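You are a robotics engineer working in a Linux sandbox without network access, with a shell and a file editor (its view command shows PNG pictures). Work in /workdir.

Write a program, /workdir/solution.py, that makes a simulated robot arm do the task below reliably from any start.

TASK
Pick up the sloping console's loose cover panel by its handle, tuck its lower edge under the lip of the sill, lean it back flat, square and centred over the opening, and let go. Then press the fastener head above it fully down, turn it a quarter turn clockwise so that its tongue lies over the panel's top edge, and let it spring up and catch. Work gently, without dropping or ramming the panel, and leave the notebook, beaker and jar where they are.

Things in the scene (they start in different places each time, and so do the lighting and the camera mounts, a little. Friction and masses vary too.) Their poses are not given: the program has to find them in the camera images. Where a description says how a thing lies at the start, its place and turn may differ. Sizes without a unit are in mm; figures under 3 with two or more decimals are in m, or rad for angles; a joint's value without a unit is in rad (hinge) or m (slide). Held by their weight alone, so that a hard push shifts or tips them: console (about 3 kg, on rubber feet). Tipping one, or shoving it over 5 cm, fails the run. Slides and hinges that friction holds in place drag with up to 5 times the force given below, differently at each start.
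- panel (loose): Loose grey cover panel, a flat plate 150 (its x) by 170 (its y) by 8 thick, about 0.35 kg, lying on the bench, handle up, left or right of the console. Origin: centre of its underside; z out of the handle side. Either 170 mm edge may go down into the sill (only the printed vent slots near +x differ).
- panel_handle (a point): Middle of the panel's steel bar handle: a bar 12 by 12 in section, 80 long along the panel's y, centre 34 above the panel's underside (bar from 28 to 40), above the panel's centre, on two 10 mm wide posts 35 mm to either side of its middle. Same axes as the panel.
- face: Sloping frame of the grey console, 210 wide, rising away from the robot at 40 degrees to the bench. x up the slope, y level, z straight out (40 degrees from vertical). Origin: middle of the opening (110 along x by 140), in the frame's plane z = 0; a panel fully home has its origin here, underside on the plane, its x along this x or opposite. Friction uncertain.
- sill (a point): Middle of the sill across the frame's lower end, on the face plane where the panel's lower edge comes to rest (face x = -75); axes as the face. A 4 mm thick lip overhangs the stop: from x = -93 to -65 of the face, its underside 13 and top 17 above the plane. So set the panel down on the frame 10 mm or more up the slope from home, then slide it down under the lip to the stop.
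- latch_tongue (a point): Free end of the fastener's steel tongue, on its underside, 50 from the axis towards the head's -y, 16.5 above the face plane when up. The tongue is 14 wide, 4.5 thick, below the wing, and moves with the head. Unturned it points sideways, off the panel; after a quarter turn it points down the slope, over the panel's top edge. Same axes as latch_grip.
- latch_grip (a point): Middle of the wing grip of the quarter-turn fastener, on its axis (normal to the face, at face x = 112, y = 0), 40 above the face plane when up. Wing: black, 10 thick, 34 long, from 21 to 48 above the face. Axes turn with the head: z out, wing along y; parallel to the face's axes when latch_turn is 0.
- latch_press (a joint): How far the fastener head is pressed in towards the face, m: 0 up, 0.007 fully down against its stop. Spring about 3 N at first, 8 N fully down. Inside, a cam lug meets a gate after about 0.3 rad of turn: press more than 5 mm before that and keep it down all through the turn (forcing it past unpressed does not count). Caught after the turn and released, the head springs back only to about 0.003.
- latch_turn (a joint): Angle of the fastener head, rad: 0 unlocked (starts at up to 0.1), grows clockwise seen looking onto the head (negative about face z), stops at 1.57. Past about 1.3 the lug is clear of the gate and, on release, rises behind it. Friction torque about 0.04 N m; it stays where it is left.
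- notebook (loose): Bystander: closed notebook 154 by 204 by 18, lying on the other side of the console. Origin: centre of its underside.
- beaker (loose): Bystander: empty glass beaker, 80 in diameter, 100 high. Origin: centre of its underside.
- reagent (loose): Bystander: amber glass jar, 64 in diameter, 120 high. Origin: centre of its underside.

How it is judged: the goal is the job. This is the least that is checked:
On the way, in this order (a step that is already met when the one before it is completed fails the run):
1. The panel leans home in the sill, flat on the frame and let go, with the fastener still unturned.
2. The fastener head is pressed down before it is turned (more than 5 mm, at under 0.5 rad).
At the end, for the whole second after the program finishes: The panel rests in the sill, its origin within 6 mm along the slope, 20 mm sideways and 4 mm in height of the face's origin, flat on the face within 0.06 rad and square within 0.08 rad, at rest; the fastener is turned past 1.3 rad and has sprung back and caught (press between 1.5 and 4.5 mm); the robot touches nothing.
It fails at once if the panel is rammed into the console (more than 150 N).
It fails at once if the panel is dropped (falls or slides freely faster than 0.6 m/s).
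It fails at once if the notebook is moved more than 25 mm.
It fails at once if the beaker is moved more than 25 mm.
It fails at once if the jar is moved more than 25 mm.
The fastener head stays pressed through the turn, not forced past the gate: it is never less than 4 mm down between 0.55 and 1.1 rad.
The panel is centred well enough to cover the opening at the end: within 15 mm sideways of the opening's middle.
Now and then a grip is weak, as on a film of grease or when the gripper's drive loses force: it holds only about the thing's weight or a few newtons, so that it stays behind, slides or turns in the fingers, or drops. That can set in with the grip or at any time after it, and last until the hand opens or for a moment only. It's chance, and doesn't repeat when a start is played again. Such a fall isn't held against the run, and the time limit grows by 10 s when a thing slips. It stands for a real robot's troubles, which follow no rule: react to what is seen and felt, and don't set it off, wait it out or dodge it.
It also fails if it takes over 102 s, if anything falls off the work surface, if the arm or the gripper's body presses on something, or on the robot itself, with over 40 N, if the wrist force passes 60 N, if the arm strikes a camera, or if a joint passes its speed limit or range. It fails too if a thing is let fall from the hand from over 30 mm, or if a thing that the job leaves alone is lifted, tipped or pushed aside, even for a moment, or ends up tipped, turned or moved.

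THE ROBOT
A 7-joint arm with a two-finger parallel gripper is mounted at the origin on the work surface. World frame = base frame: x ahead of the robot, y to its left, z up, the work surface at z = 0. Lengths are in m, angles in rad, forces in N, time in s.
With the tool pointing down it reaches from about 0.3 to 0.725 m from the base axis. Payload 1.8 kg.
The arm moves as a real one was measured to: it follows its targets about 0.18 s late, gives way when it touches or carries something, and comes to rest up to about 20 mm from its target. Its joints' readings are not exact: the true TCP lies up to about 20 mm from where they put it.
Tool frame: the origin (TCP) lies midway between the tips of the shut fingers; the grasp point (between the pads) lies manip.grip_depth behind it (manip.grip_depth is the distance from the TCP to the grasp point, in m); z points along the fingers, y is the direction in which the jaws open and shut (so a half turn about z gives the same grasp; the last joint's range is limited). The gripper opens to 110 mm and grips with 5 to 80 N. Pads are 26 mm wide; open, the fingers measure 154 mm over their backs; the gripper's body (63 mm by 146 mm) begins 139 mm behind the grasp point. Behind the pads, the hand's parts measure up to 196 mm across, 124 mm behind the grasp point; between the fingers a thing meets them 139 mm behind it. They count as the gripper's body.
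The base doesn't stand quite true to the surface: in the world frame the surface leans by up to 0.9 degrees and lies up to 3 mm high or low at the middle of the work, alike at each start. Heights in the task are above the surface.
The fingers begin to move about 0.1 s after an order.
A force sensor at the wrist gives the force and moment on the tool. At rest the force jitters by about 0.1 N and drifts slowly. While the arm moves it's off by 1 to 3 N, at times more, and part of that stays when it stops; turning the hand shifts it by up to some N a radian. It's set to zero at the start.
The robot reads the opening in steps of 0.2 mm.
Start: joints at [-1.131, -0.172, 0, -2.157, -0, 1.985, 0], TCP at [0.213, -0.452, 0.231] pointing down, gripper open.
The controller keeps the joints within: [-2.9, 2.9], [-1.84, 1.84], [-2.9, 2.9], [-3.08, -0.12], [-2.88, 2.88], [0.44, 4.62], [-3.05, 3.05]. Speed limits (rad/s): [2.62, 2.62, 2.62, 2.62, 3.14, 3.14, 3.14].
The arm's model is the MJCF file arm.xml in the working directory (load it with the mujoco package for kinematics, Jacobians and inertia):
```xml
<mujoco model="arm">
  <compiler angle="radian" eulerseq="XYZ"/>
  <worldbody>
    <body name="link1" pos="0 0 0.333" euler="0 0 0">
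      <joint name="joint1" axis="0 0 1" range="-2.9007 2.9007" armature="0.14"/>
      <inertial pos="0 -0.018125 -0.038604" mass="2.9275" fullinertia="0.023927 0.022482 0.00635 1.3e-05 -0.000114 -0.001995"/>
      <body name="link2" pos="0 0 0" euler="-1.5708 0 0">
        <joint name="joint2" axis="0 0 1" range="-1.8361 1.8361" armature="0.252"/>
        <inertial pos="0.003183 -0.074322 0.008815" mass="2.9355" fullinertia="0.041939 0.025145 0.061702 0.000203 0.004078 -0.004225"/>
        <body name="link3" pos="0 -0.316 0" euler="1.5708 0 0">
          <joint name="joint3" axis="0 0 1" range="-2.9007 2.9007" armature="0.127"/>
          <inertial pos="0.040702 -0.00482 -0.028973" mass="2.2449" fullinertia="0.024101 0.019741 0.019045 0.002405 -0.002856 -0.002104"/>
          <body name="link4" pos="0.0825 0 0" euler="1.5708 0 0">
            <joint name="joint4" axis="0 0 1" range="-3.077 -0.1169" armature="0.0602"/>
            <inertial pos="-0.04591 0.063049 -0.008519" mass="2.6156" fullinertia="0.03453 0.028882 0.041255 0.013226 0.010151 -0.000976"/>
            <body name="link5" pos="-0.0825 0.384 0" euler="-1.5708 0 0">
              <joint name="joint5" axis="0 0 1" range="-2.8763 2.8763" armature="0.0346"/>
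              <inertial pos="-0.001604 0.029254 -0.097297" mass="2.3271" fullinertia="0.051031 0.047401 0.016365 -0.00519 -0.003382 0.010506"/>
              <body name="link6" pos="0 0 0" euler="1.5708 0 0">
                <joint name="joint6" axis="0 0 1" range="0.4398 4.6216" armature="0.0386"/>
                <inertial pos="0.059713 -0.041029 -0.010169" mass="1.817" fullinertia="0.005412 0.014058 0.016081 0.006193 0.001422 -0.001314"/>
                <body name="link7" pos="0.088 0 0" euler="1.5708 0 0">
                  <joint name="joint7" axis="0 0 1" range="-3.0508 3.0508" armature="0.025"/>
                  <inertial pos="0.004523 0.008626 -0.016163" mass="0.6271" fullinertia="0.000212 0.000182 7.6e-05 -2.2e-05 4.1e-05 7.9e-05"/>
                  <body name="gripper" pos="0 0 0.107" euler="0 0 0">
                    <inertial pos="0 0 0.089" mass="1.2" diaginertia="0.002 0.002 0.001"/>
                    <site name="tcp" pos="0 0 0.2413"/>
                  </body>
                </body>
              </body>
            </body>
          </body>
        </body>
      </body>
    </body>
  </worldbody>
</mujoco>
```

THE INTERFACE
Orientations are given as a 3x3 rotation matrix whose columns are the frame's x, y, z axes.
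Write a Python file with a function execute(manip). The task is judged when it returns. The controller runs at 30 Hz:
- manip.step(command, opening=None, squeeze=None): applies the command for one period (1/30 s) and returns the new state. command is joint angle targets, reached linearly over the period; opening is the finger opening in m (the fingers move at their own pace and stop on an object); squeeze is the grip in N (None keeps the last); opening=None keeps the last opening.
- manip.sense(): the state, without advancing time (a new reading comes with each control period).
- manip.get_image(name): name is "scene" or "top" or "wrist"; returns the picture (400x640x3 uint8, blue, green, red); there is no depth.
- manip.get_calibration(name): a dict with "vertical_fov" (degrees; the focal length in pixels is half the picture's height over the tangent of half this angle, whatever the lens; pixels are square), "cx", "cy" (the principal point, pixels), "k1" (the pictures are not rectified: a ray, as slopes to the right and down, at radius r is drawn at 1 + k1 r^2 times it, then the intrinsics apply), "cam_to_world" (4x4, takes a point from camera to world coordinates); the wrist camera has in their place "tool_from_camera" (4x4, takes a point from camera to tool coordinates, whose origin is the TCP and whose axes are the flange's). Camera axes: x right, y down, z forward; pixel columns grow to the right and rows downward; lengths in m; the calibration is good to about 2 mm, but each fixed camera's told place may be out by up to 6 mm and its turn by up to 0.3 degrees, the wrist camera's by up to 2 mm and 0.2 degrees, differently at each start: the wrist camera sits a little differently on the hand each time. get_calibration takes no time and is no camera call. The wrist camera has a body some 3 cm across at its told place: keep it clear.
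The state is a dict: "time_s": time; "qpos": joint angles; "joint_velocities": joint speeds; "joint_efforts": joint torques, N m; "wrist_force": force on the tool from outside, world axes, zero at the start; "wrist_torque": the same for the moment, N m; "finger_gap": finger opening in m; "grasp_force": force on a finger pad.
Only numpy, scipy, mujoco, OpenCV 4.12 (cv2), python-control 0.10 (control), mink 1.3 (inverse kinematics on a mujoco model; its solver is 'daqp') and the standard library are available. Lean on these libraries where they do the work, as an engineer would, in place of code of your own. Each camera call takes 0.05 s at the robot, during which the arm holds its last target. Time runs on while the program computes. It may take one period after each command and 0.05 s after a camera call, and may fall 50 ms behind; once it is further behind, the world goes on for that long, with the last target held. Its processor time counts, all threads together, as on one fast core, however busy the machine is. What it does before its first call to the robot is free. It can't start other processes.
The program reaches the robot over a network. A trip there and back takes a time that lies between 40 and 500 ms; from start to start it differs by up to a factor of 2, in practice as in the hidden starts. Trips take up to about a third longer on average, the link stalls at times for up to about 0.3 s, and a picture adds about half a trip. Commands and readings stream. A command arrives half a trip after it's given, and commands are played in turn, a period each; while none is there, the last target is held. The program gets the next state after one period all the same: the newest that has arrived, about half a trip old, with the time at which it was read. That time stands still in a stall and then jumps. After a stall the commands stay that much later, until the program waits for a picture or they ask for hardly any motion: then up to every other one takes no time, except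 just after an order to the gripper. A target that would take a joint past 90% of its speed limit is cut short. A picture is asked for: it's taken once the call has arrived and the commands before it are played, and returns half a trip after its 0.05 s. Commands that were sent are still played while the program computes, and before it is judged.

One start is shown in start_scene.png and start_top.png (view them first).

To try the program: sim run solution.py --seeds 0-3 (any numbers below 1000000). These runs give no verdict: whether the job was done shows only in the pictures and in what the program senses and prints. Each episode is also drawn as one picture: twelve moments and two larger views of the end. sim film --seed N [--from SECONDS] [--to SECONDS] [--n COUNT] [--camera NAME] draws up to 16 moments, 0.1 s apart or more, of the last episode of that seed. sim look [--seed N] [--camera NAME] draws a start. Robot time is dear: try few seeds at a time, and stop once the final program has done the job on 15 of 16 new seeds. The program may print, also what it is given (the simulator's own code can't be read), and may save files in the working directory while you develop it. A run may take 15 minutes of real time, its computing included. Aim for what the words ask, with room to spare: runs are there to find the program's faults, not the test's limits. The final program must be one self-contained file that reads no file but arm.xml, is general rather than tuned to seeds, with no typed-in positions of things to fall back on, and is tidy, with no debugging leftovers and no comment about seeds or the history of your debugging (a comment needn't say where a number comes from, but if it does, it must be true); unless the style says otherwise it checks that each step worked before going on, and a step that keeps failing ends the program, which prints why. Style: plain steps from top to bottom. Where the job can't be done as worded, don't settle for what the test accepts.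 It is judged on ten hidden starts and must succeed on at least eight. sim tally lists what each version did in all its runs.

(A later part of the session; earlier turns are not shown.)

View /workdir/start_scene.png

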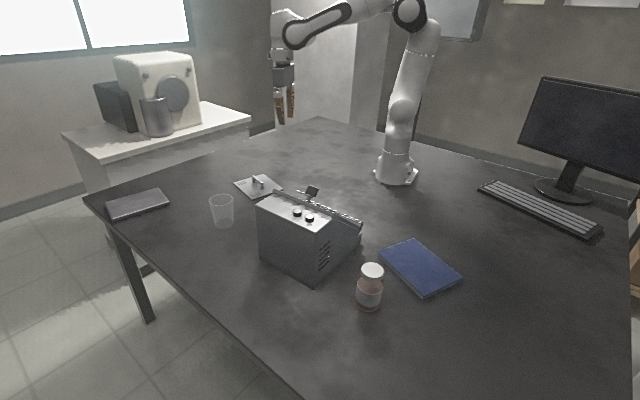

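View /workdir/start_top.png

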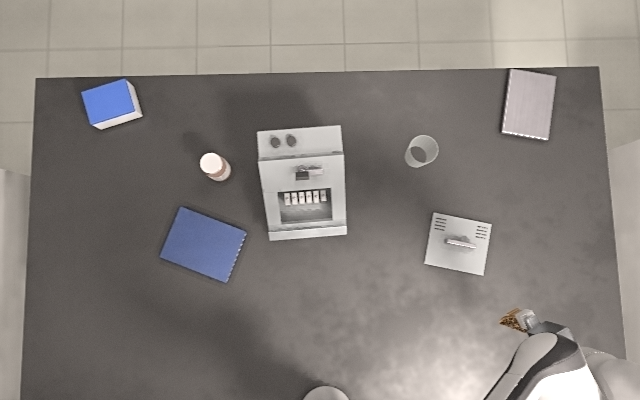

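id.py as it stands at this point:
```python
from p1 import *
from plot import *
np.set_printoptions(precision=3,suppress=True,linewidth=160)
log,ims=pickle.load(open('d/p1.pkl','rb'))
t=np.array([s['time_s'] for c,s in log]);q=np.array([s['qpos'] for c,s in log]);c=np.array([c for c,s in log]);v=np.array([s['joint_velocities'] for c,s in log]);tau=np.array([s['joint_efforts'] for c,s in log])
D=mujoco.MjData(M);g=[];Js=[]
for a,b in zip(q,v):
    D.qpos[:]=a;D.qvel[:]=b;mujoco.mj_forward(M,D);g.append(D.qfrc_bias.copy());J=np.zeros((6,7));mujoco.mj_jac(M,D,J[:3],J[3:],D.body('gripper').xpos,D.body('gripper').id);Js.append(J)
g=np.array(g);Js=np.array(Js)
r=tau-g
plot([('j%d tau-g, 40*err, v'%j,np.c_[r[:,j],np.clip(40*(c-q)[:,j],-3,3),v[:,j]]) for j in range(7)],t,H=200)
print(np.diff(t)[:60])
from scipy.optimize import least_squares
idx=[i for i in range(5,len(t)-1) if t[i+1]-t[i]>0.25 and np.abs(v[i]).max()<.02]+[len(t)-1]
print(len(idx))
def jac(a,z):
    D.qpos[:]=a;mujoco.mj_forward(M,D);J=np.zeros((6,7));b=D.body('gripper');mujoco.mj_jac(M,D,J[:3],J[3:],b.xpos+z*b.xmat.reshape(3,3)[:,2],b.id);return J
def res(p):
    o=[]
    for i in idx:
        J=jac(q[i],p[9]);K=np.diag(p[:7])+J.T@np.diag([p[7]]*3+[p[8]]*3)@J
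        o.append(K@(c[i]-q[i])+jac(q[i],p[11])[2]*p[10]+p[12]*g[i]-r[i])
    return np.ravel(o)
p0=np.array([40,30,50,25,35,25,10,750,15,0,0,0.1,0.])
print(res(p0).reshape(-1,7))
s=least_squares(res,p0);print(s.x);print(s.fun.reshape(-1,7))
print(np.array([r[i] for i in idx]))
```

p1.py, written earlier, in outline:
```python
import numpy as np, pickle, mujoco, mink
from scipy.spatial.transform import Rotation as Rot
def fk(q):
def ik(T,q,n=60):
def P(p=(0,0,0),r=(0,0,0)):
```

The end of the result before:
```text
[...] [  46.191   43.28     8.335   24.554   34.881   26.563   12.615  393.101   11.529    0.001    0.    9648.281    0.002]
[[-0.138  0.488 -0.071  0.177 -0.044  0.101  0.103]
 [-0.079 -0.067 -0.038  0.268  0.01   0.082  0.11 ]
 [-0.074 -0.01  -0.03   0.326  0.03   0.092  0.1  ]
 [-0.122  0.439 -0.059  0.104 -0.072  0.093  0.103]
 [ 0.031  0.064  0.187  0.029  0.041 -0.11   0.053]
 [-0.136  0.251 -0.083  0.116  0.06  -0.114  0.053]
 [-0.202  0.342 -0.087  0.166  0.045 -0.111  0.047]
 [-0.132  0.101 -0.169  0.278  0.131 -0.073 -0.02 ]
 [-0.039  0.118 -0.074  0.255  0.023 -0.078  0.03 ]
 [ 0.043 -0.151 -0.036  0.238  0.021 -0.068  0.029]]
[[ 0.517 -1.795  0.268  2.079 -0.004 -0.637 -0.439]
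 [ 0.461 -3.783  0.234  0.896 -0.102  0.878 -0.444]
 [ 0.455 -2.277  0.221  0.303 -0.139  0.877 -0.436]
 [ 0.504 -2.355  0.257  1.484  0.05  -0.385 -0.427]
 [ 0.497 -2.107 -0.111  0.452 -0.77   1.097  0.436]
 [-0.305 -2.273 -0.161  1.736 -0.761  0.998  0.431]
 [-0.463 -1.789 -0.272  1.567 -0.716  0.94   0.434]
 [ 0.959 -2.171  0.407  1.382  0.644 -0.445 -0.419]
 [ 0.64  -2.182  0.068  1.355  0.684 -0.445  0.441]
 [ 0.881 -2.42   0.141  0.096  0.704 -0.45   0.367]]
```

```bash
cd /workdir; cat >> id.py <<'E'
print('--')
from scipy.signal import savgol_filter
acc=savgol_filter(v,5,2,deriv=1,delta=1/30,axis=0)
ok=np.r_[False,np.abs(np.diff(t)-1/30)<.002]; ok=np.convolve(ok,np.ones(7),'same')>6.5
rr=[];Jz=[];Jz2=[]
for a,b,cc,tt in zip(q,v,acc,r):
    D.qpos[:]=a;mujoco.mj_forward(M,D);o=np.zeros(7);mujoco.mj_mulM(M,D,o,cc);rr.append(tt-o);Jz.append(jac(a,0)[2]);Jz2.append(jac(a,.1)[2])
rr=np.array(rr);Jz=np.array(Jz);Jz2=np.array(Jz2)
for j in range(7):
    m=ok&(np.abs(v[:,j])>.03)
    if m.sum()<10: continue
    A=np.c_[np.sign(v[m,j]),v[m,j],np.ones(m.sum())]
    x=np.linalg.lstsq(A,rr[m,j],rcond=None)[0];print(j,m.sum(),x,(A@x-rr[m,j]).std())
Kq=np.array([40,30,50,25,35,25,10.])
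for i in idx:
    J=jac(q[i],0);K=np.diag(Kq)+J.T@np.diag([400]*3+[15]*3)@J
    print(r[i]-K@(c[i]-q[i]),K@(c[i]-q[i]),g[i][[1,3]])
E
python3 id.py | sed -n '/^--/,$p'
cat > meas.py <<'E'
from p1 import *
import cv2
from scipy.optimize import least_squares
np.set_printoptions(precision=4,suppress=True,linewidth=160)
log,ims=pickle.load(open('d/p1.pkl','rb'))
def KD(c):
    f=200/np.tan(np.radians(c['vertical_fov'])/2);return np.array([[f,0,c['cx']],[0,f,c['cy']],[0,0,1]]),np.array([c['k1'],0,0,0])
K,Dd=KD(ims[6][0]['wrist'][1])
z=lambda p:(np.array(p,float)+.5)/3.5-.5+[190,60]
px=z([(364,218),(837,233),(168,40),(304,41),(362,52),(856,72)])
X=np.array([(-55,70,0),(55,70,0),(-93,105,17),(-65,105,17),(-55,105,0),(55,105,0),(55,-70,0)])/1000
px=np.r_[px,z([(783,814)])]
_,r,t=cv2.solvePnP(X,px,K,Dd,flags=cv2.SOLVEPNP_SQPNP);T=P(t.ravel(),r.ravel())
W=fk(ims[6][1]['qpos'])@ims[6][0]['wrist'][1]['tool_from_camera']@T;print(W)
Ti=np.linalg.inv(T)
for p in z([(1278,85),(110,62)]):
    d=Ti[:3,:3]@np.r_[cv2.undistortPoints(p[None,None],K,Dd).ravel(),1];print(Ti[:3,3]-d*Ti[2,3]/d[2])
E
python3 meas.py | tail -6
```

```text
--
0 193 [0.668 0.418 0.064] 0.1468999732061758
1 262 [ 0.993  0.339 -2.49 ] 0.4762849039418816
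3 270 [ 0.994 -0.152  0.969] 0.17448740186190845
4 144 [ 0.726  0.077 -0.039] 0.06031040332015894
5 228 [0.792 0.05  0.186] 0.09149794134475857
6 265 [ 0.441  0.051 -0.007] 0.03685094563230477
[ 0.109 -0.482  0.147 -0.129  0.063 -0.121 -0.09 ] [ 0.409 -1.312  0.121  2.208 -0.067 -0.516 -0.349] [-38.422  25.356]
[ 0.049 -0.256  0.116 -0.315  0.022 -0.142 -0.097] [ 0.412 -3.527  0.118  1.211 -0.124  1.019 -0.347] [-41.306  23.978]
[ 0.044 -0.2    0.109 -0.356  0.006 -0.135 -0.087] [ 0.411 -2.076  0.112  0.658 -0.145  1.011 -0.349] [-42.145  23.092]
[ 0.094 -0.548  0.137 -0.066  0.085 -0.113 -0.09 ] [ 0.41  -1.808  0.121  1.55  -0.035 -0.271 -0.337] [-38.581  25.293]
[ 0.013 -0.313  0.137 -0.039 -0.07   0.072 -0.025] [ 0.484 -1.794 -0.248  0.491 -0.7    1.024  0.461] [-2.759 25.975]
[ 0.113 -0.376  0.171 -0.138 -0.088  0.09  -0.02 ] [-0.418 -1.897 -0.332  1.874 -0.673  0.908  0.45 ] [-13.793  22.641]
[ 0.153 -0.4    0.176 -0.167 -0.077  0.093 -0.013] [-0.616 -1.389 -0.449  1.733 -0.639  0.847  0.447] [-19.472  20.75 ]
[ 0.203 -0.394  0.224 -0.187 -0.103  0.088 -0.018] [ 0.756 -1.777  0.183  1.569  0.747 -0.534 -0.401] [-22.183  23.46 ]
[ 0.192 -0.396  0.225 -0.177 -0.101  0.094 -0.066] [ 0.448 -1.786 -0.157  1.532  0.785 -0.538  0.507] [-22.166  23.443]
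[ 0.11  -0.351  0.178 -0.148 -0.096  0.067 -0.07 ] [ 0.771 -2.07  -0.036  0.244  0.8   -0.517  0.437] [-11.426  24.36 ]
[[ 0.7132  0.2847 -0.6406  0.5883]
 [-0.1903  0.9581  0.214   0.0012]
 [ 0.6747 -0.0307  0.7375  0.1262]
 [ 0.      0.      0.      1.    ]]
[0.1484 0.1068 0.    ]
[-0.1126  0.1028  0.    ]
```

```bash
cd /workdir; cat >> meas.py <<'E'
def rect(img,T,K,Dd,xr,yr,z,s=.00025):
    gx,gy=np.meshgrid(np.arange(*xr,s),np.arange(yr[1],yr[0],-s));X=np.stack([gx,gy,gx*0+z],-1).reshape(-1,3)@T[:3,:3].T+T[:3,3]
    u=X[:,:2]/X[:,2:];u=u*(1+Dd[0]*(u**2).sum(1,keepdims=True))*K[0,0]+K[:2,2]
    return cv2.remap(img,u.reshape(*gx.shape,2).astype(np.float32),None,cv2.INTER_CUBIC)
img=ims[1][0]['wrist'][0];g=cv2.cvtColor(img,cv2.COLOR_BGR2GRAY)
px=cv2.cornerSubPix(g,np.float32([(265,137),(421,137),(308,302),(413,302)])[[0,1,3]].copy(),(4,4),(-1,-1),(3,30,.01));print(px)
img=ims[0][0]['wrist'][0];g=cv2.cvtColor(img,cv2.COLOR_BGR2GRAY)
px=cv2.cornerSubPix(g,np.float32([(274,132),(386,134),(382,255),(276,253)]),(3,3),(-1,-1),(3,30,.01));print(px)
img=ims[3][0]['wrist'][0];g=cv2.cvtColor(img,cv2.COLOR_BGR2GRAY)
cv2.imwrite('z.png',np.vstack([cv2.resize(ims[2][0]['wrist'][0][110:400,140:640],None,fx=3,fy=3,interpolation=cv2.INTER_CUBIC),cv2.resize(ims[0][0]['scene'][0][160:290,200:450],None,fx=6,fy=6,interpolation=cv2.INTER_CUBIC)]))
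E
python3 meas.py | tail -7; for s in $(seq 6 29); do sim look --seed $s --camera top >/dev/null; done; python3 -c "
import cv2,numpy as np
I=[cv2.imread(f'pics/look_{i}.png')[60:340,120:520] for i in range(9,33)]
cv2.imwrite('m.png',np.vstack([np.hstack(I[i:i+4]) for i in range(0,24,4)]))"; ls pics | head -50
```

View /workdir/z.png

View /workdir/m.png

```text
[[264.694  136.0977]
 [421.4404 135.9187]
 [413.529  302.4576]]
[[274.2754 132.325 ]
 [386.4113 133.0892]
 [381.1757 253.9967]
 [276.     253.    ]]
film_2_0.png
look_1.png
look_10.png
look_11.png
look_12.png
look_13.png
look_14.png
look_15.png
look_16.png
look_17.png
look_18.png
look_19.png
look_2.png
look_20.png
look_21.png
look_22.png
look_23.png
look_24.png
look_25.png
look_26.png
look_27.png
look_28.png
look_29.png
look_3.png
look_30.png
look_31.png
look_32.png
look_4.png
look_5.png
look_6.png
look_7.png
look_8.png
look_9.png
```

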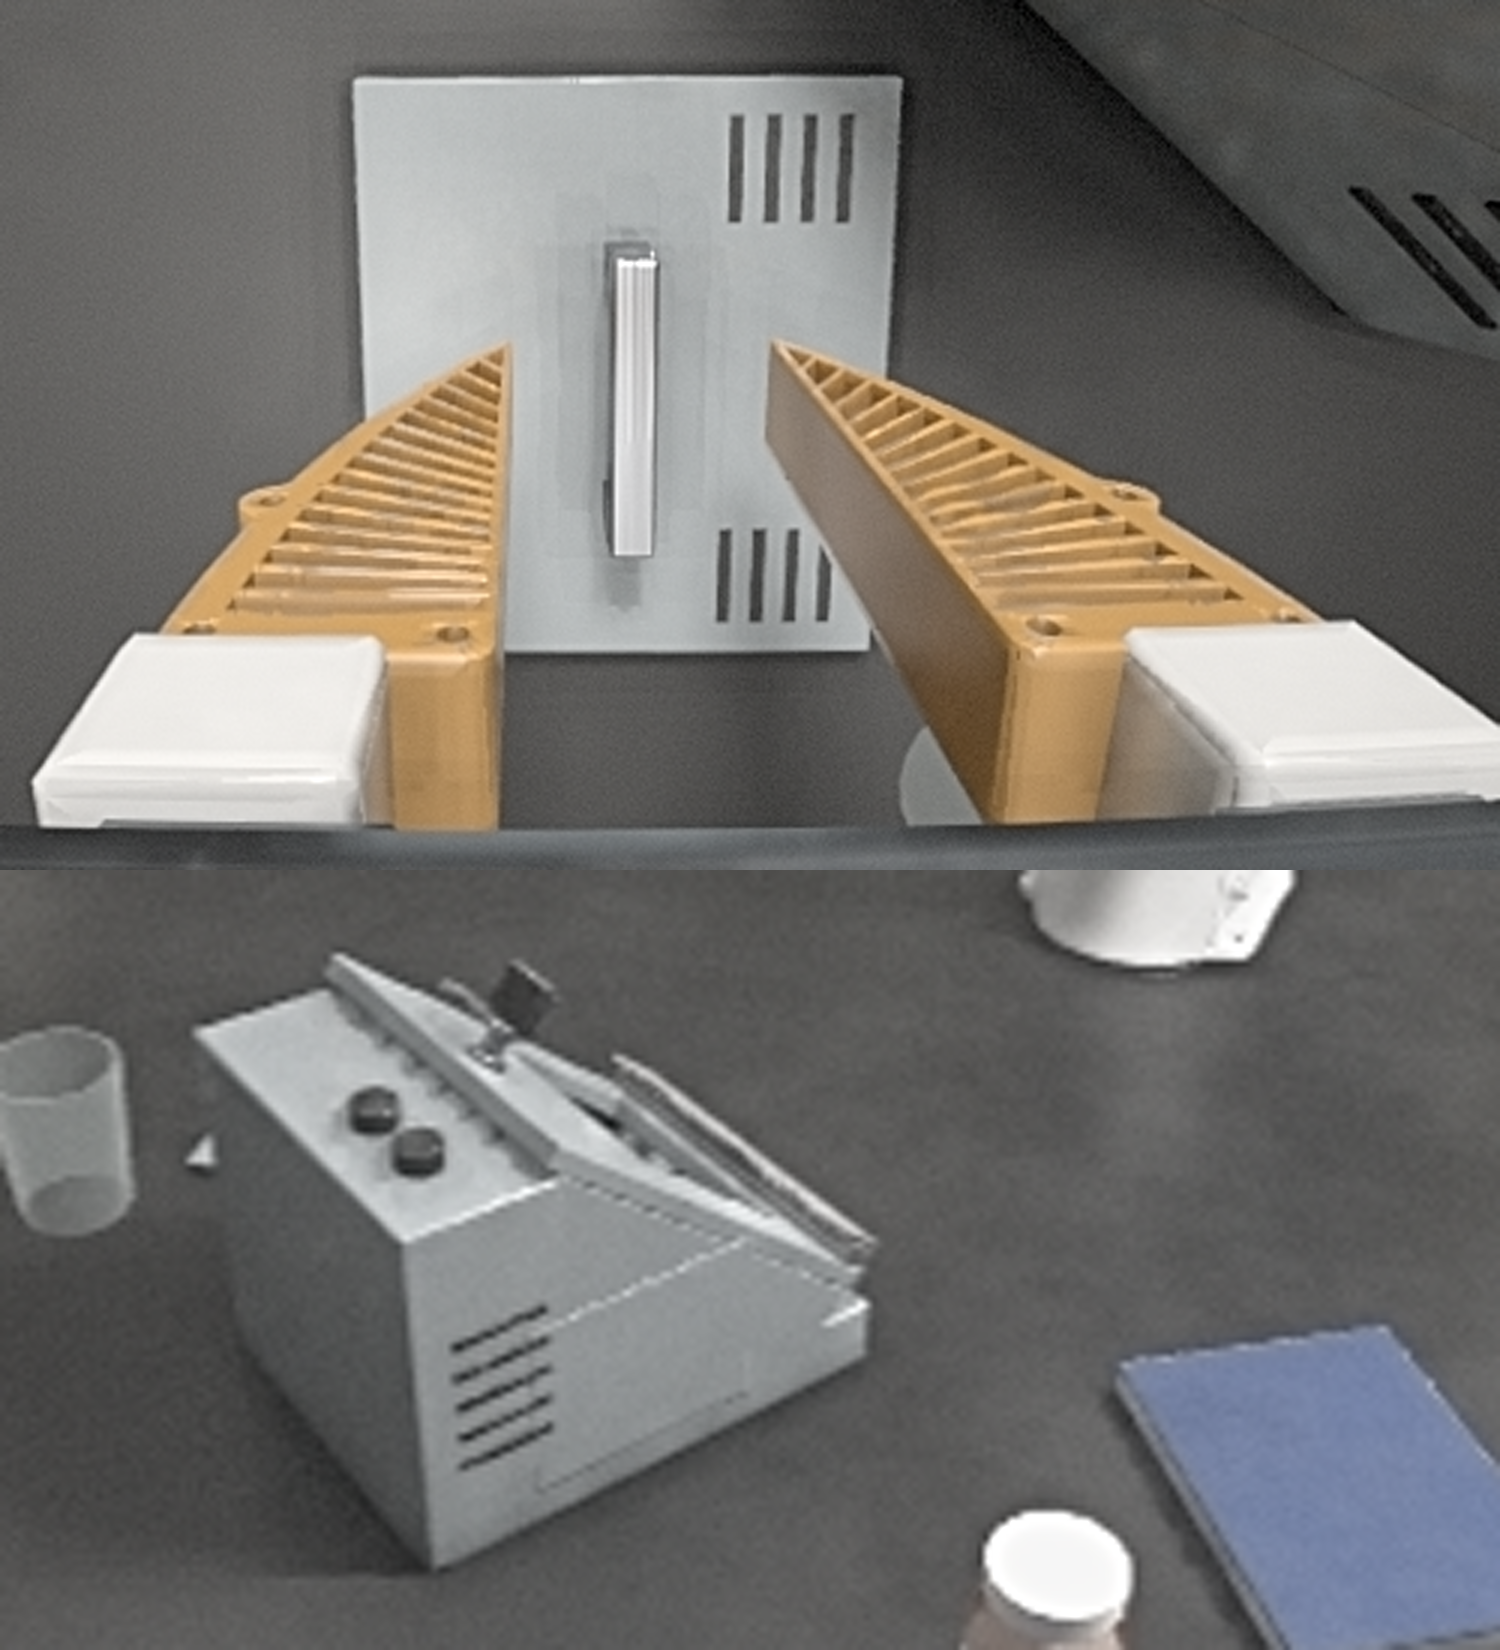

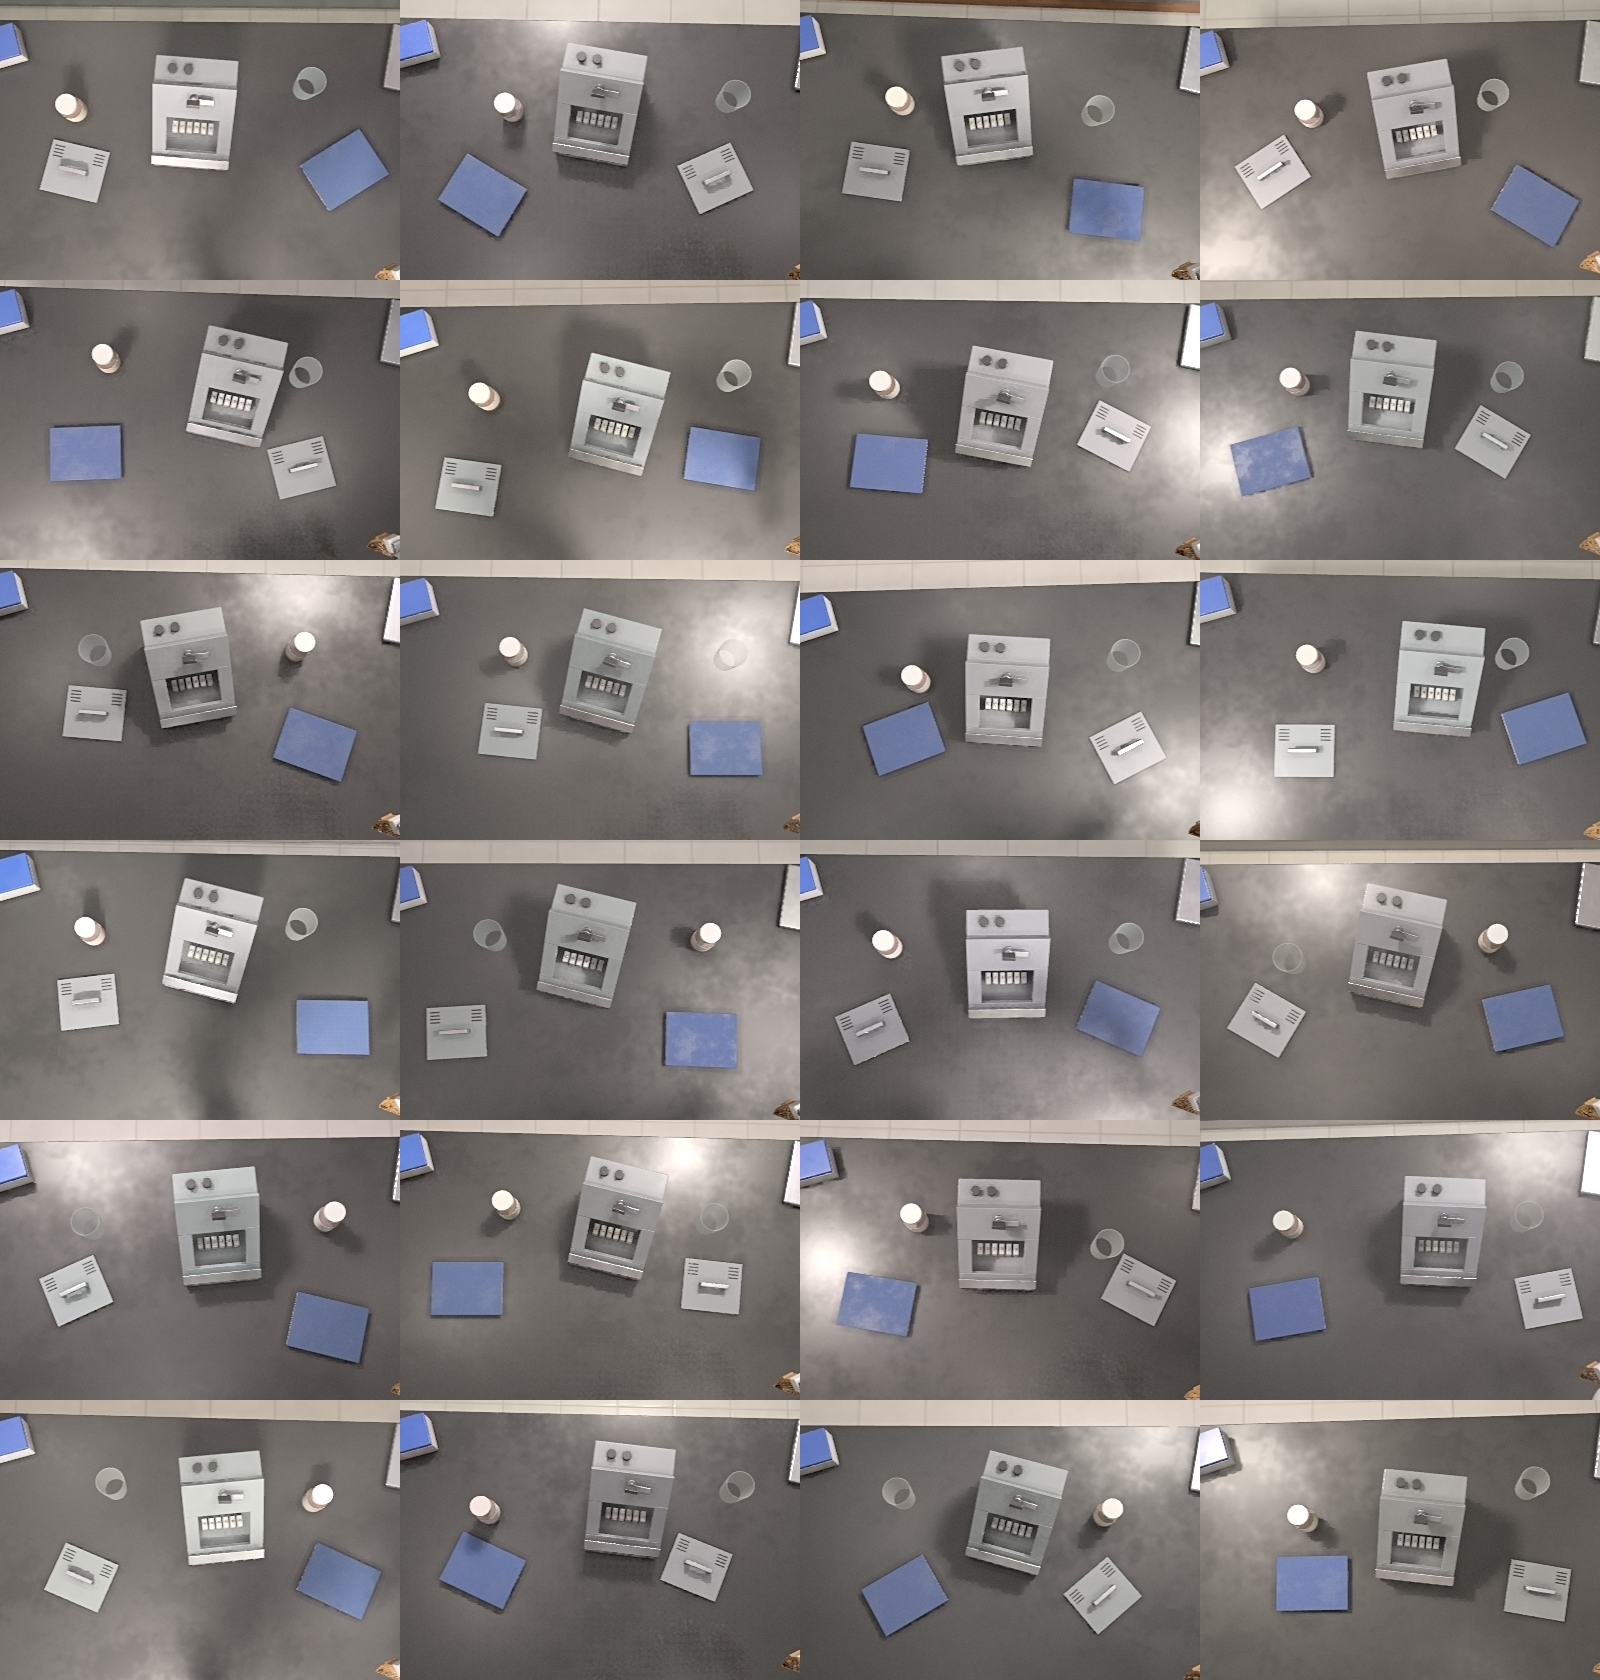

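```bash
cd /workdir; cat > part1.py <<'E'
"""Fit the console's cover panel and lock it with the quarter-turn fastener.

The top camera finds console and panel roughly. The wrist camera then measures them in the frame
that the joint readings give, so that the readings' errors drop out. The arm is soft: contacts are
made by leaning on things with a set force, and checked by force, travel and pictures.
"""
from itertools import product

import cv2
import mink
import mujoco
import numpy as np
from scipy.spatial.transform import Rotation

cv2.setNumThreads(1)


class Trouble(Exception):
    """A step did not work out."""


# ---------------------------------------------------------------- geometry

def pose(x=0.0, y=0.0, z=0.0, turn=(0.0, 0.0, 0.0)):
    T = np.eye(4)
    T[:3, :3] = Rotation.from_rotvec(turn).as_matrix()
    T[:3, 3] = x, y, z
    return T


def spin(angle):
    return pose(turn=(0, 0, angle))


def slope(angle):
    """Raises the frame's +x end."""
    return pose(turn=(0, -angle, 0))


def apply(T, points):
    return np.asarray(points) @ T[:3, :3].T + T[:3, 3]


def between(A, B):
    """Shift and rotation vector from A to B, in A's axes."""
    D = inv(A) @ B
    return D[:3, 3], Rotation.from_matrix(D[:3, :3]).as_rotvec()


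def box(xs, ys, zs):
    return np.array(list(product(xs, ys, zs)))


inv = np.linalg.inv
norm = np.linalg.norm

FACE = pose(z=0.115) @ slope(np.radians(40))    # the face in the console's level frame on the bench
LATCH = pose(x=0.112)                           # the fastener's axis in the face
SILL_X = -0.075
HANDLE_Z = 0.034
HAND = np.array([[0, 1, 0, 0], [1, 0, 0, 0], [0, 0, -1, 0], [0, 0, 0, 1.0]])  # fingers down -z, jaws along x


# ---------------------------------------------------------------- outlines

def line(a, b, dark, signed=True, step=6):
    """Samples of an edge from a to b (mm): point, direction, way to the darker side, whether that is known."""
    a, b = np.array(a, float), np.array(b, float)
    n = max(2, round(norm(b - a) / step))
    points = a + (b - a) * ((np.arange(n) + 0.5) / n)[:, None]
    return np.c_[points / 1000, np.tile([*(b - a) / norm(b - a), *dark, signed], (n, 1))]


def rectangle(x0, x1, y0, y1, z, dark_outside, signed=True, step=6):
    s = 1 if dark_outside else -1
    return np.vstack([line((x0, y0, z), (x0, y1, z), (-s, 0, 0), signed, step),
                      line((x1, y0, z), (x1, y1, z), (s, 0, 0), signed, step),
                      line((x0, y0, z), (x1, y0, z), (0, -s, 0), signed, step),
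                      line((x0, y1, z), (x1, y1, z), (0, s, 0), signed, step)])


def moved(T, edges):
    R = T[:3, :3].T
    return np.c_[apply(T, edges[:, :3]), edges[:, 3:6] @ R, edges[:, 6:9] @ R, edges[:, 9]]


PLATE_EDGES = rectangle(-75, 75, -85, 85, 8, True, signed=False)
VENT_EDGES = np.vstack([rectangle(x - 2, x + 2, y - 15, y + 15, 8, False, step=10)
                        for x in (30, 40, 50, 60) for y in (-60, 60)])
PANEL_EDGES = np.vstack([PLATE_EDGES, VENT_EDGES])
PLATE_BOX = box((-0.075, 0.075), (-0.085, 0.085), (0, 0.008))
HANDLE_BOX = box((-0.006, 0.006), (-0.04, 0.04), (0.008, 0.04))
LIP_BOX = box((-0.093, -0.065), (-0.105, 0.105), (0.013, 0.017))
WING_BOX = box((-0.005, 0.005), (-0.017, 0.017), (0.021, 0.048))
FACE_EDGES = np.vstack([rectangle(-55, 55, -70, 70, 0, False),
                        rectangle(-93, -65, -105, 105, 17, True, signed=False),
                        line((150, -105, 0), (150, 105, 0), (1, 0, 0), signed=False),
                        *[line((-55, 105 * s, 0), (150, 105 * s, 0), (0, s, 0), signed=False) for s in (-1, 1)]])
CONSOLE_EDGES = np.vstack([moved(FACE, FACE_EDGES),
                           line((200, -105, 200), (200, 105, 200), (1, 0, 0)),
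                           *[line((125, 105 * s, 200), (200, 105 * s, 200), (0, s, 0)) for s in (-1, 1)]])


# ---------------------------------------------------------------- vision

class View:
    """A picture and its camera's pose; finds outlines in it."""

    BINS = 16
    FULL_CONTRAST = 5.0     # grey levels per pixel at which an edge counts in full

    def __init__(self, image, calibration, camera):
        self.image, self.camera, self.to_camera = image, camera, inv(camera)
        self.focal = image.shape[0] / 2 / np.tan(np.radians(calibration["vertical_fov"]) / 2)
        self.centre = np.float32([calibration["cx"], calibration["cy"]])
        self.k1 = float(calibration["k1"])
        grey = cv2.GaussianBlur(cv2.cvtColor(image, cv2.COLOR_BGR2GRAY).astype(np.float32), (0, 0), 0.7)
        self.gradient = np.dstack([cv2.Sobel(grey, cv2.CV_32F, 1, 0), cv2.Sobel(grey, cv2.CV_32F, 0, 1)]) / 8
        self.hidden = np.zeros(grey.shape, np.uint8)
        self.maps = {}

    def pixels(self, in_camera):
        ray = in_camera[..., :2] / np.maximum(in_camera[..., 2:], 0.01)
        r2 = np.minimum(ray[..., :1] ** 2 + ray[..., 1:] ** 2, 3)
        return ray * (1 + self.k1 * r2) * float(self.focal) + self.centre

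    def project(self, T, points):
        return self.pixels(apply(self.to_camera @ T, points))

    def cover(self, things):
        """The hidden pixels, with those behind the given (pose, corners) bodies added."""
        mask = self.hidden.copy()
        for T, corners in things:
            hull = cv2.convexHull(self.project(T, corners).round().astype(np.int32))
            cv2.fillConvexPoly(mask, hull, 1)
            cv2.polylines(mask, [hull], True, 1, 7)
        return mask

    def draw(self, T, edges, mask):
        """Pixels of the edge samples, their normals towards the dark side, and which are in sight."""
        at = self.project(T, edges[:, :3])
        along = self.project(T, edges[:, :3] + 1e-3 * edges[:, 3:6]) - at
        dark = self.project(T, edges[:, :3] + 1e-3 * edges[:, 6:9]) - at
        normal = along[:, ::-1] * (1, -1) / (norm(along, axis=1, keepdims=True) + 1e-9)
        normal *= np.where((normal * dark).sum(1) < 0, -1, 1)[:, None]
        u, v = np.clip(at.round().astype(int), 0, np.array(mask.shape[::-1]) - 1).T
        inside = (at > 3).all(1) & (at < np.array(mask.shape[::-1]) - 4).all(1)
        return at, normal, inside & (mask[v, u] == 0)

    def edge_maps(self, slack):
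        """For each direction, signed and then unsigned: how clear an edge lies within slack pixels."""
        if slack not in self.maps:
            gx, gy = self.gradient[..., 0].copy(), self.gradient[..., 1].copy()
            maps = []
            for angle in np.arange(self.BINS) * 2 * np.pi / self.BINS:
                c, s = float(np.cos(angle)), float(np.sin(angle))
                clear = np.clip((-gx * c - gy * s - 1.5 * np.abs(gy * c - gx * s) - 1) / self.FULL_CONTRAST, 0, 1)
                clear[self.hidden > 0] = 0
                clear = cv2.dilate((clear * 255).astype(np.uint8), np.ones((2 * slack + 1,) * 2, np.uint8))
                clear[[0, -1]] = clear[:, [0, -1]] = 0
                maps.append(clear)
            maps = np.array(maps)
            self.maps[slack] = np.concatenate([maps, np.maximum(maps, np.roll(maps, self.BINS // 2, 0))])
        return self.maps[slack]

    def search(self, edges, poses, shifts, slack, keep=1):
        """The best few of all poses moved by all shifts (world axes)."""
        maps = self.edge_maps(slack)
        _, rows, columns = maps.shape
        offsets = np.float32(shifts @ self.to_camera[:3, :3].T)[:, None]
        found = []
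        for T in poses:
            _, normal, _ = self.draw(T, edges, self.hidden)
            way = np.round(np.arctan2(normal[:, 1], normal[:, 0]) / (2 * np.pi) * self.BINS).astype(int) % self.BINS
            way += self.BINS * (edges[:, 9] == 0)
            at = (self.pixels(np.float32(apply(self.to_camera @ T, edges[:, :3])) + offsets) + 0.5).astype(np.int32)
            score = maps[way, at[..., 1].clip(0, rows - 1), at[..., 0].clip(0, columns - 1)].mean(1)
            found += [(score[i], pose(*shifts[i]) @ T) for i in np.argsort(-score)[:keep]]
        return [T for _, T in sorted(found, key=lambda f: -f[0])[:keep]]

    def fit(self, edges, start, doubt, in_front=(), reaches=(5, 4, 3, 2, 2)):
        """Pulls the outline onto the picture's edges. doubt: how far off start may be, along and about its axes.

        Returns the pose and the share of the outline in sight that lies on an edge.
        """
        mask = self.cover(in_front)
        change = np.zeros(6)

        def placed(c):
            return start @ pose(*c[:3], c[3:])

        for reach in reaches:
            at, normal, seen = self.draw(placed(change), edges, mask)
            if seen.sum() < 12:
                return start, 0.0
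            at, normal, part = at[seen], normal[seen], edges[seen]
            steps = np.arange(-reach, reach + 0.1, 0.25)
            probe = np.float32(at[:, None] + steps[:, None] * normal[:, None])
            fall = -(cv2.remap(self.gradient, probe, None, cv2.INTER_CUBIC) * normal[:, None]).sum(2)
            fall = np.where(part[:, 9:] > 0, fall, np.abs(fall))
            peak = (fall[:, 1:-1] >= fall[:, :-2]) & (fall[:, 1:-1] > fall[:, 2:])
            fall, steps = np.maximum(fall[:, 1:-1], 0) * peak, steps[1:-1]
            best = np.argmax(np.sqrt(fall) * np.exp(-0.5 * (steps / reach) ** 2), 1)
            clear = np.clip((fall[np.arange(len(best)), best] - 1) / self.FULL_CONTRAST, 0, 1)
            goal = at + steps[best, None] * normal

            def miss(c):
                return ((self.project(placed(c), part[:, :3]) - goal) * normal).sum(1)

            error = miss(change)
            J = np.array([miss(change + d) - error for d in np.eye(6) * 1e-5]).T / 1e-5
            prior = np.diag(np.asarray(doubt, float) ** -2)
            step = np.zeros(6)
            for _ in range(5):
                weighted = J.T * clear / (1 + ((error + J @ step) / (0.3 * reach)) ** 2)
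                step = -np.linalg.solve(weighted @ J + prior, weighted @ error + prior @ change)
            change = change + step
        return placed(change), float(np.mean(clear * (np.abs(miss(change)) < 1.0)))


def grid(axes, xs, ys):
    """Shifts over a grid in the xy plane of axes."""
    return box(xs, ys, [0.0]) @ axes[:3, :3].T


def span(half, step):
    return np.arange(-half, half + step / 2, step)


def hand_bodies(tool, gap):
    """The fingers and the palm, as far as they hide things from the wrist camera."""
    finger = np.vstack([box((-0.014, 0.014), (-0.001, 0.002), [0.001]),
                        box((-0.015, 0.015), (-0.001, 0.034), [-0.08]),
                        box((-0.018, 0.018), (-0.001, 0.046), (-0.115, -0.155))]) + (0, gap / 2, 0)
    return [(tool, finger), (tool, finger * (1, -1, 1)), (tool, box((-0.032, 0.034), (-0.08, 0.08), (-0.157, -0.17)))]


ON_BENCH = (0.02, 0.02, 0.002, 0.01, 0.01, 0.1)
FREE = (0.02, 0.02, 0.02, 0.05, 0.05, 0.1)


def find_on_bench(view, edges, turns):
    """Searches all of the bench within the arm's reach for an outline."""
    shifts = grid(np.eye(4), np.arange(0.2, 0.8, 0.01), span(0.6, 0.01))
    shifts = shifts[(norm(shifts, axis=1) > 0.25) & (norm(shifts, axis=1) < 0.78)]
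    middle = shifts.mean(0)
    starts = view.search(edges[::len(edges) // 32], [pose(*middle) @ spin(a) for a in turns], shifts - middle, 2, keep=10)
    return max((view.fit(edges, T, ON_BENCH) for T in starts), key=lambda f: f[1])


def track(view, edges, guess, reach, in_front=(), doubt=FREE):
    """Measures a thing that lies within reach of the guess."""
    part = edges[view.draw(guess, edges, view.cover(in_front))[2]]
    if len(part) < 12:
        return guess, 0.0
    steps = span(reach, 0.003)
    starts = view.search(part, [guess @ spin(a) for a in span(3 * reach, 0.03)], grid(guess, steps, steps), 2, keep=3)
    return max((view.fit(edges, T, doubt, in_front, (8, 6, 4, 3, 2, 2)) for T in starts), key=lambda f: f[1])
E
cat > tv.py <<'E'
from part1 import *
import pickle,time
np.set_printoptions(precision=4,suppress=True,linewidth=160)
M=mujoco.MjModel.from_xml_path('arm.xml'); C=mink.Configuration(M)
def fk(q):
    C.update(np.array(q)); return C.get_transform_frame_to_world('tcp','site').as_matrix()
def show(v,items,s=2):
    im=v.image.copy();im[v.hidden>0]//=2
    im=cv2.resize(im,None,fx=s,fy=s,interpolation=cv2.INTER_CUBIC)
    for T,e in items:
        for p in v.project(T,e[:,:3]): cv2.circle(im,tuple((((p+.5)*s-.5)*16).astype(int).tolist()),16,(0,0,255),-1,cv2.LINE_AA,4)
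    return im
def pr(T): return np.r_[T[:3,3]*1000,Rotation.from_matrix(T[:3,:3]).as_euler('xyz')]
def wv(im,cal,s):
    tool=fk(s['qpos']);v=View(im,cal,tool@cal['tool_from_camera']);v.hidden=v.cover(hand_bodies(tool,s['finger_gap']));return v
if __name__=='__main__':
    log,ims=pickle.load(open('d/p1.pkl','rb'));o=pickle.load(open('d/p0.pkl','rb'))
    v=View(*o['top'],o['top'][1]['cam_to_world'])
    t=time.process_time();con,a=find_on_bench(v,CONSOLE_EDGES,span(.8,.08));pan,b=find_on_bench(v,PLATE_EDGES,span(1.55,.1));print(time.process_time()-t,pr(con),a,pr(pan),b)
    out=[show(v,[(con,CONSOLE_EDGES),(pan,PLATE_EDGES)],4)[400:1200,800:2080]]
    v=View(*o['scene'],o['scene'][1]['cam_to_world']);out.append(show(v,[(con,CONSOLE_EDGES)],4)[500:1300,700:1980])
    for k,(d,s) in enumerate(ims):
        v=wv(*d['wrist'],s);t=time.process_time()
        e,g=(PANEL_EDGES,pan) if k<4 else (FACE_EDGES,con@FACE)
        T,a=track(v,e,g,.03);print(k,pr(T),round(a,2),time.process_time()-t)
        if k in(1,5,7,9):out.append(show(v,[(T,e)]))
    cv2.imwrite('m.png',np.vstack([np.hstack(out[i:i+2]) for i in range(0,6,2)]))
E
OMP_NUM_THREADS=1 python3 tv.py
```

View /workdir/m.png

```text
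2.75379749 [581.5774   3.0275   1.987    0.0011   0.0071  -0.2708] 0.76388882569638 [ 552.271  -255.3763    0.5029   -0.0043   -0.0002    0.4318] 1.0
0 [ 552.8525 -281.8517    9.241    -0.0487   -0.0009    0.4318] 1.0 1.3598055680000005
1 [ 553.9939 -275.5892    8.4274   -0.0519    0.0011    0.4392] 1.0 0.11563790100000126
2 [ 554.3459 -273.2781    8.7105   -0.0569    0.0091    0.4406] 1.0 0.25884377899999933
3 [ 552.2922 -284.4703    9.3975   -0.0512   -0.0009    0.4281] 1.0 0.11852601700000065
4 [593.0509  -2.3086 136.2753  -0.0002  -0.6538  -0.2469] 0.78 0.14688548700000048
5 [590.3412   1.0964 132.7593  -0.0116  -0.6588  -0.2409] 0.69 0.1232682909999987
6 [591.7753   1.2901 123.3964   0.003   -0.7233  -0.2496] 0.74 0.2491339589999999
7 [593.5728  -1.9515 124.0304  -0.0189  -0.7001  -0.2443] 0.68 0.13625876899999945
8 [582.6228   1.0972 128.3714  -0.0143  -0.7312  -0.2471] 0.86 0.12186718699999943
9 [585.3551   2.0781 127.8159  -0.0036  -0.7656  -0.2491] 0.66 0.12118384799999937
```

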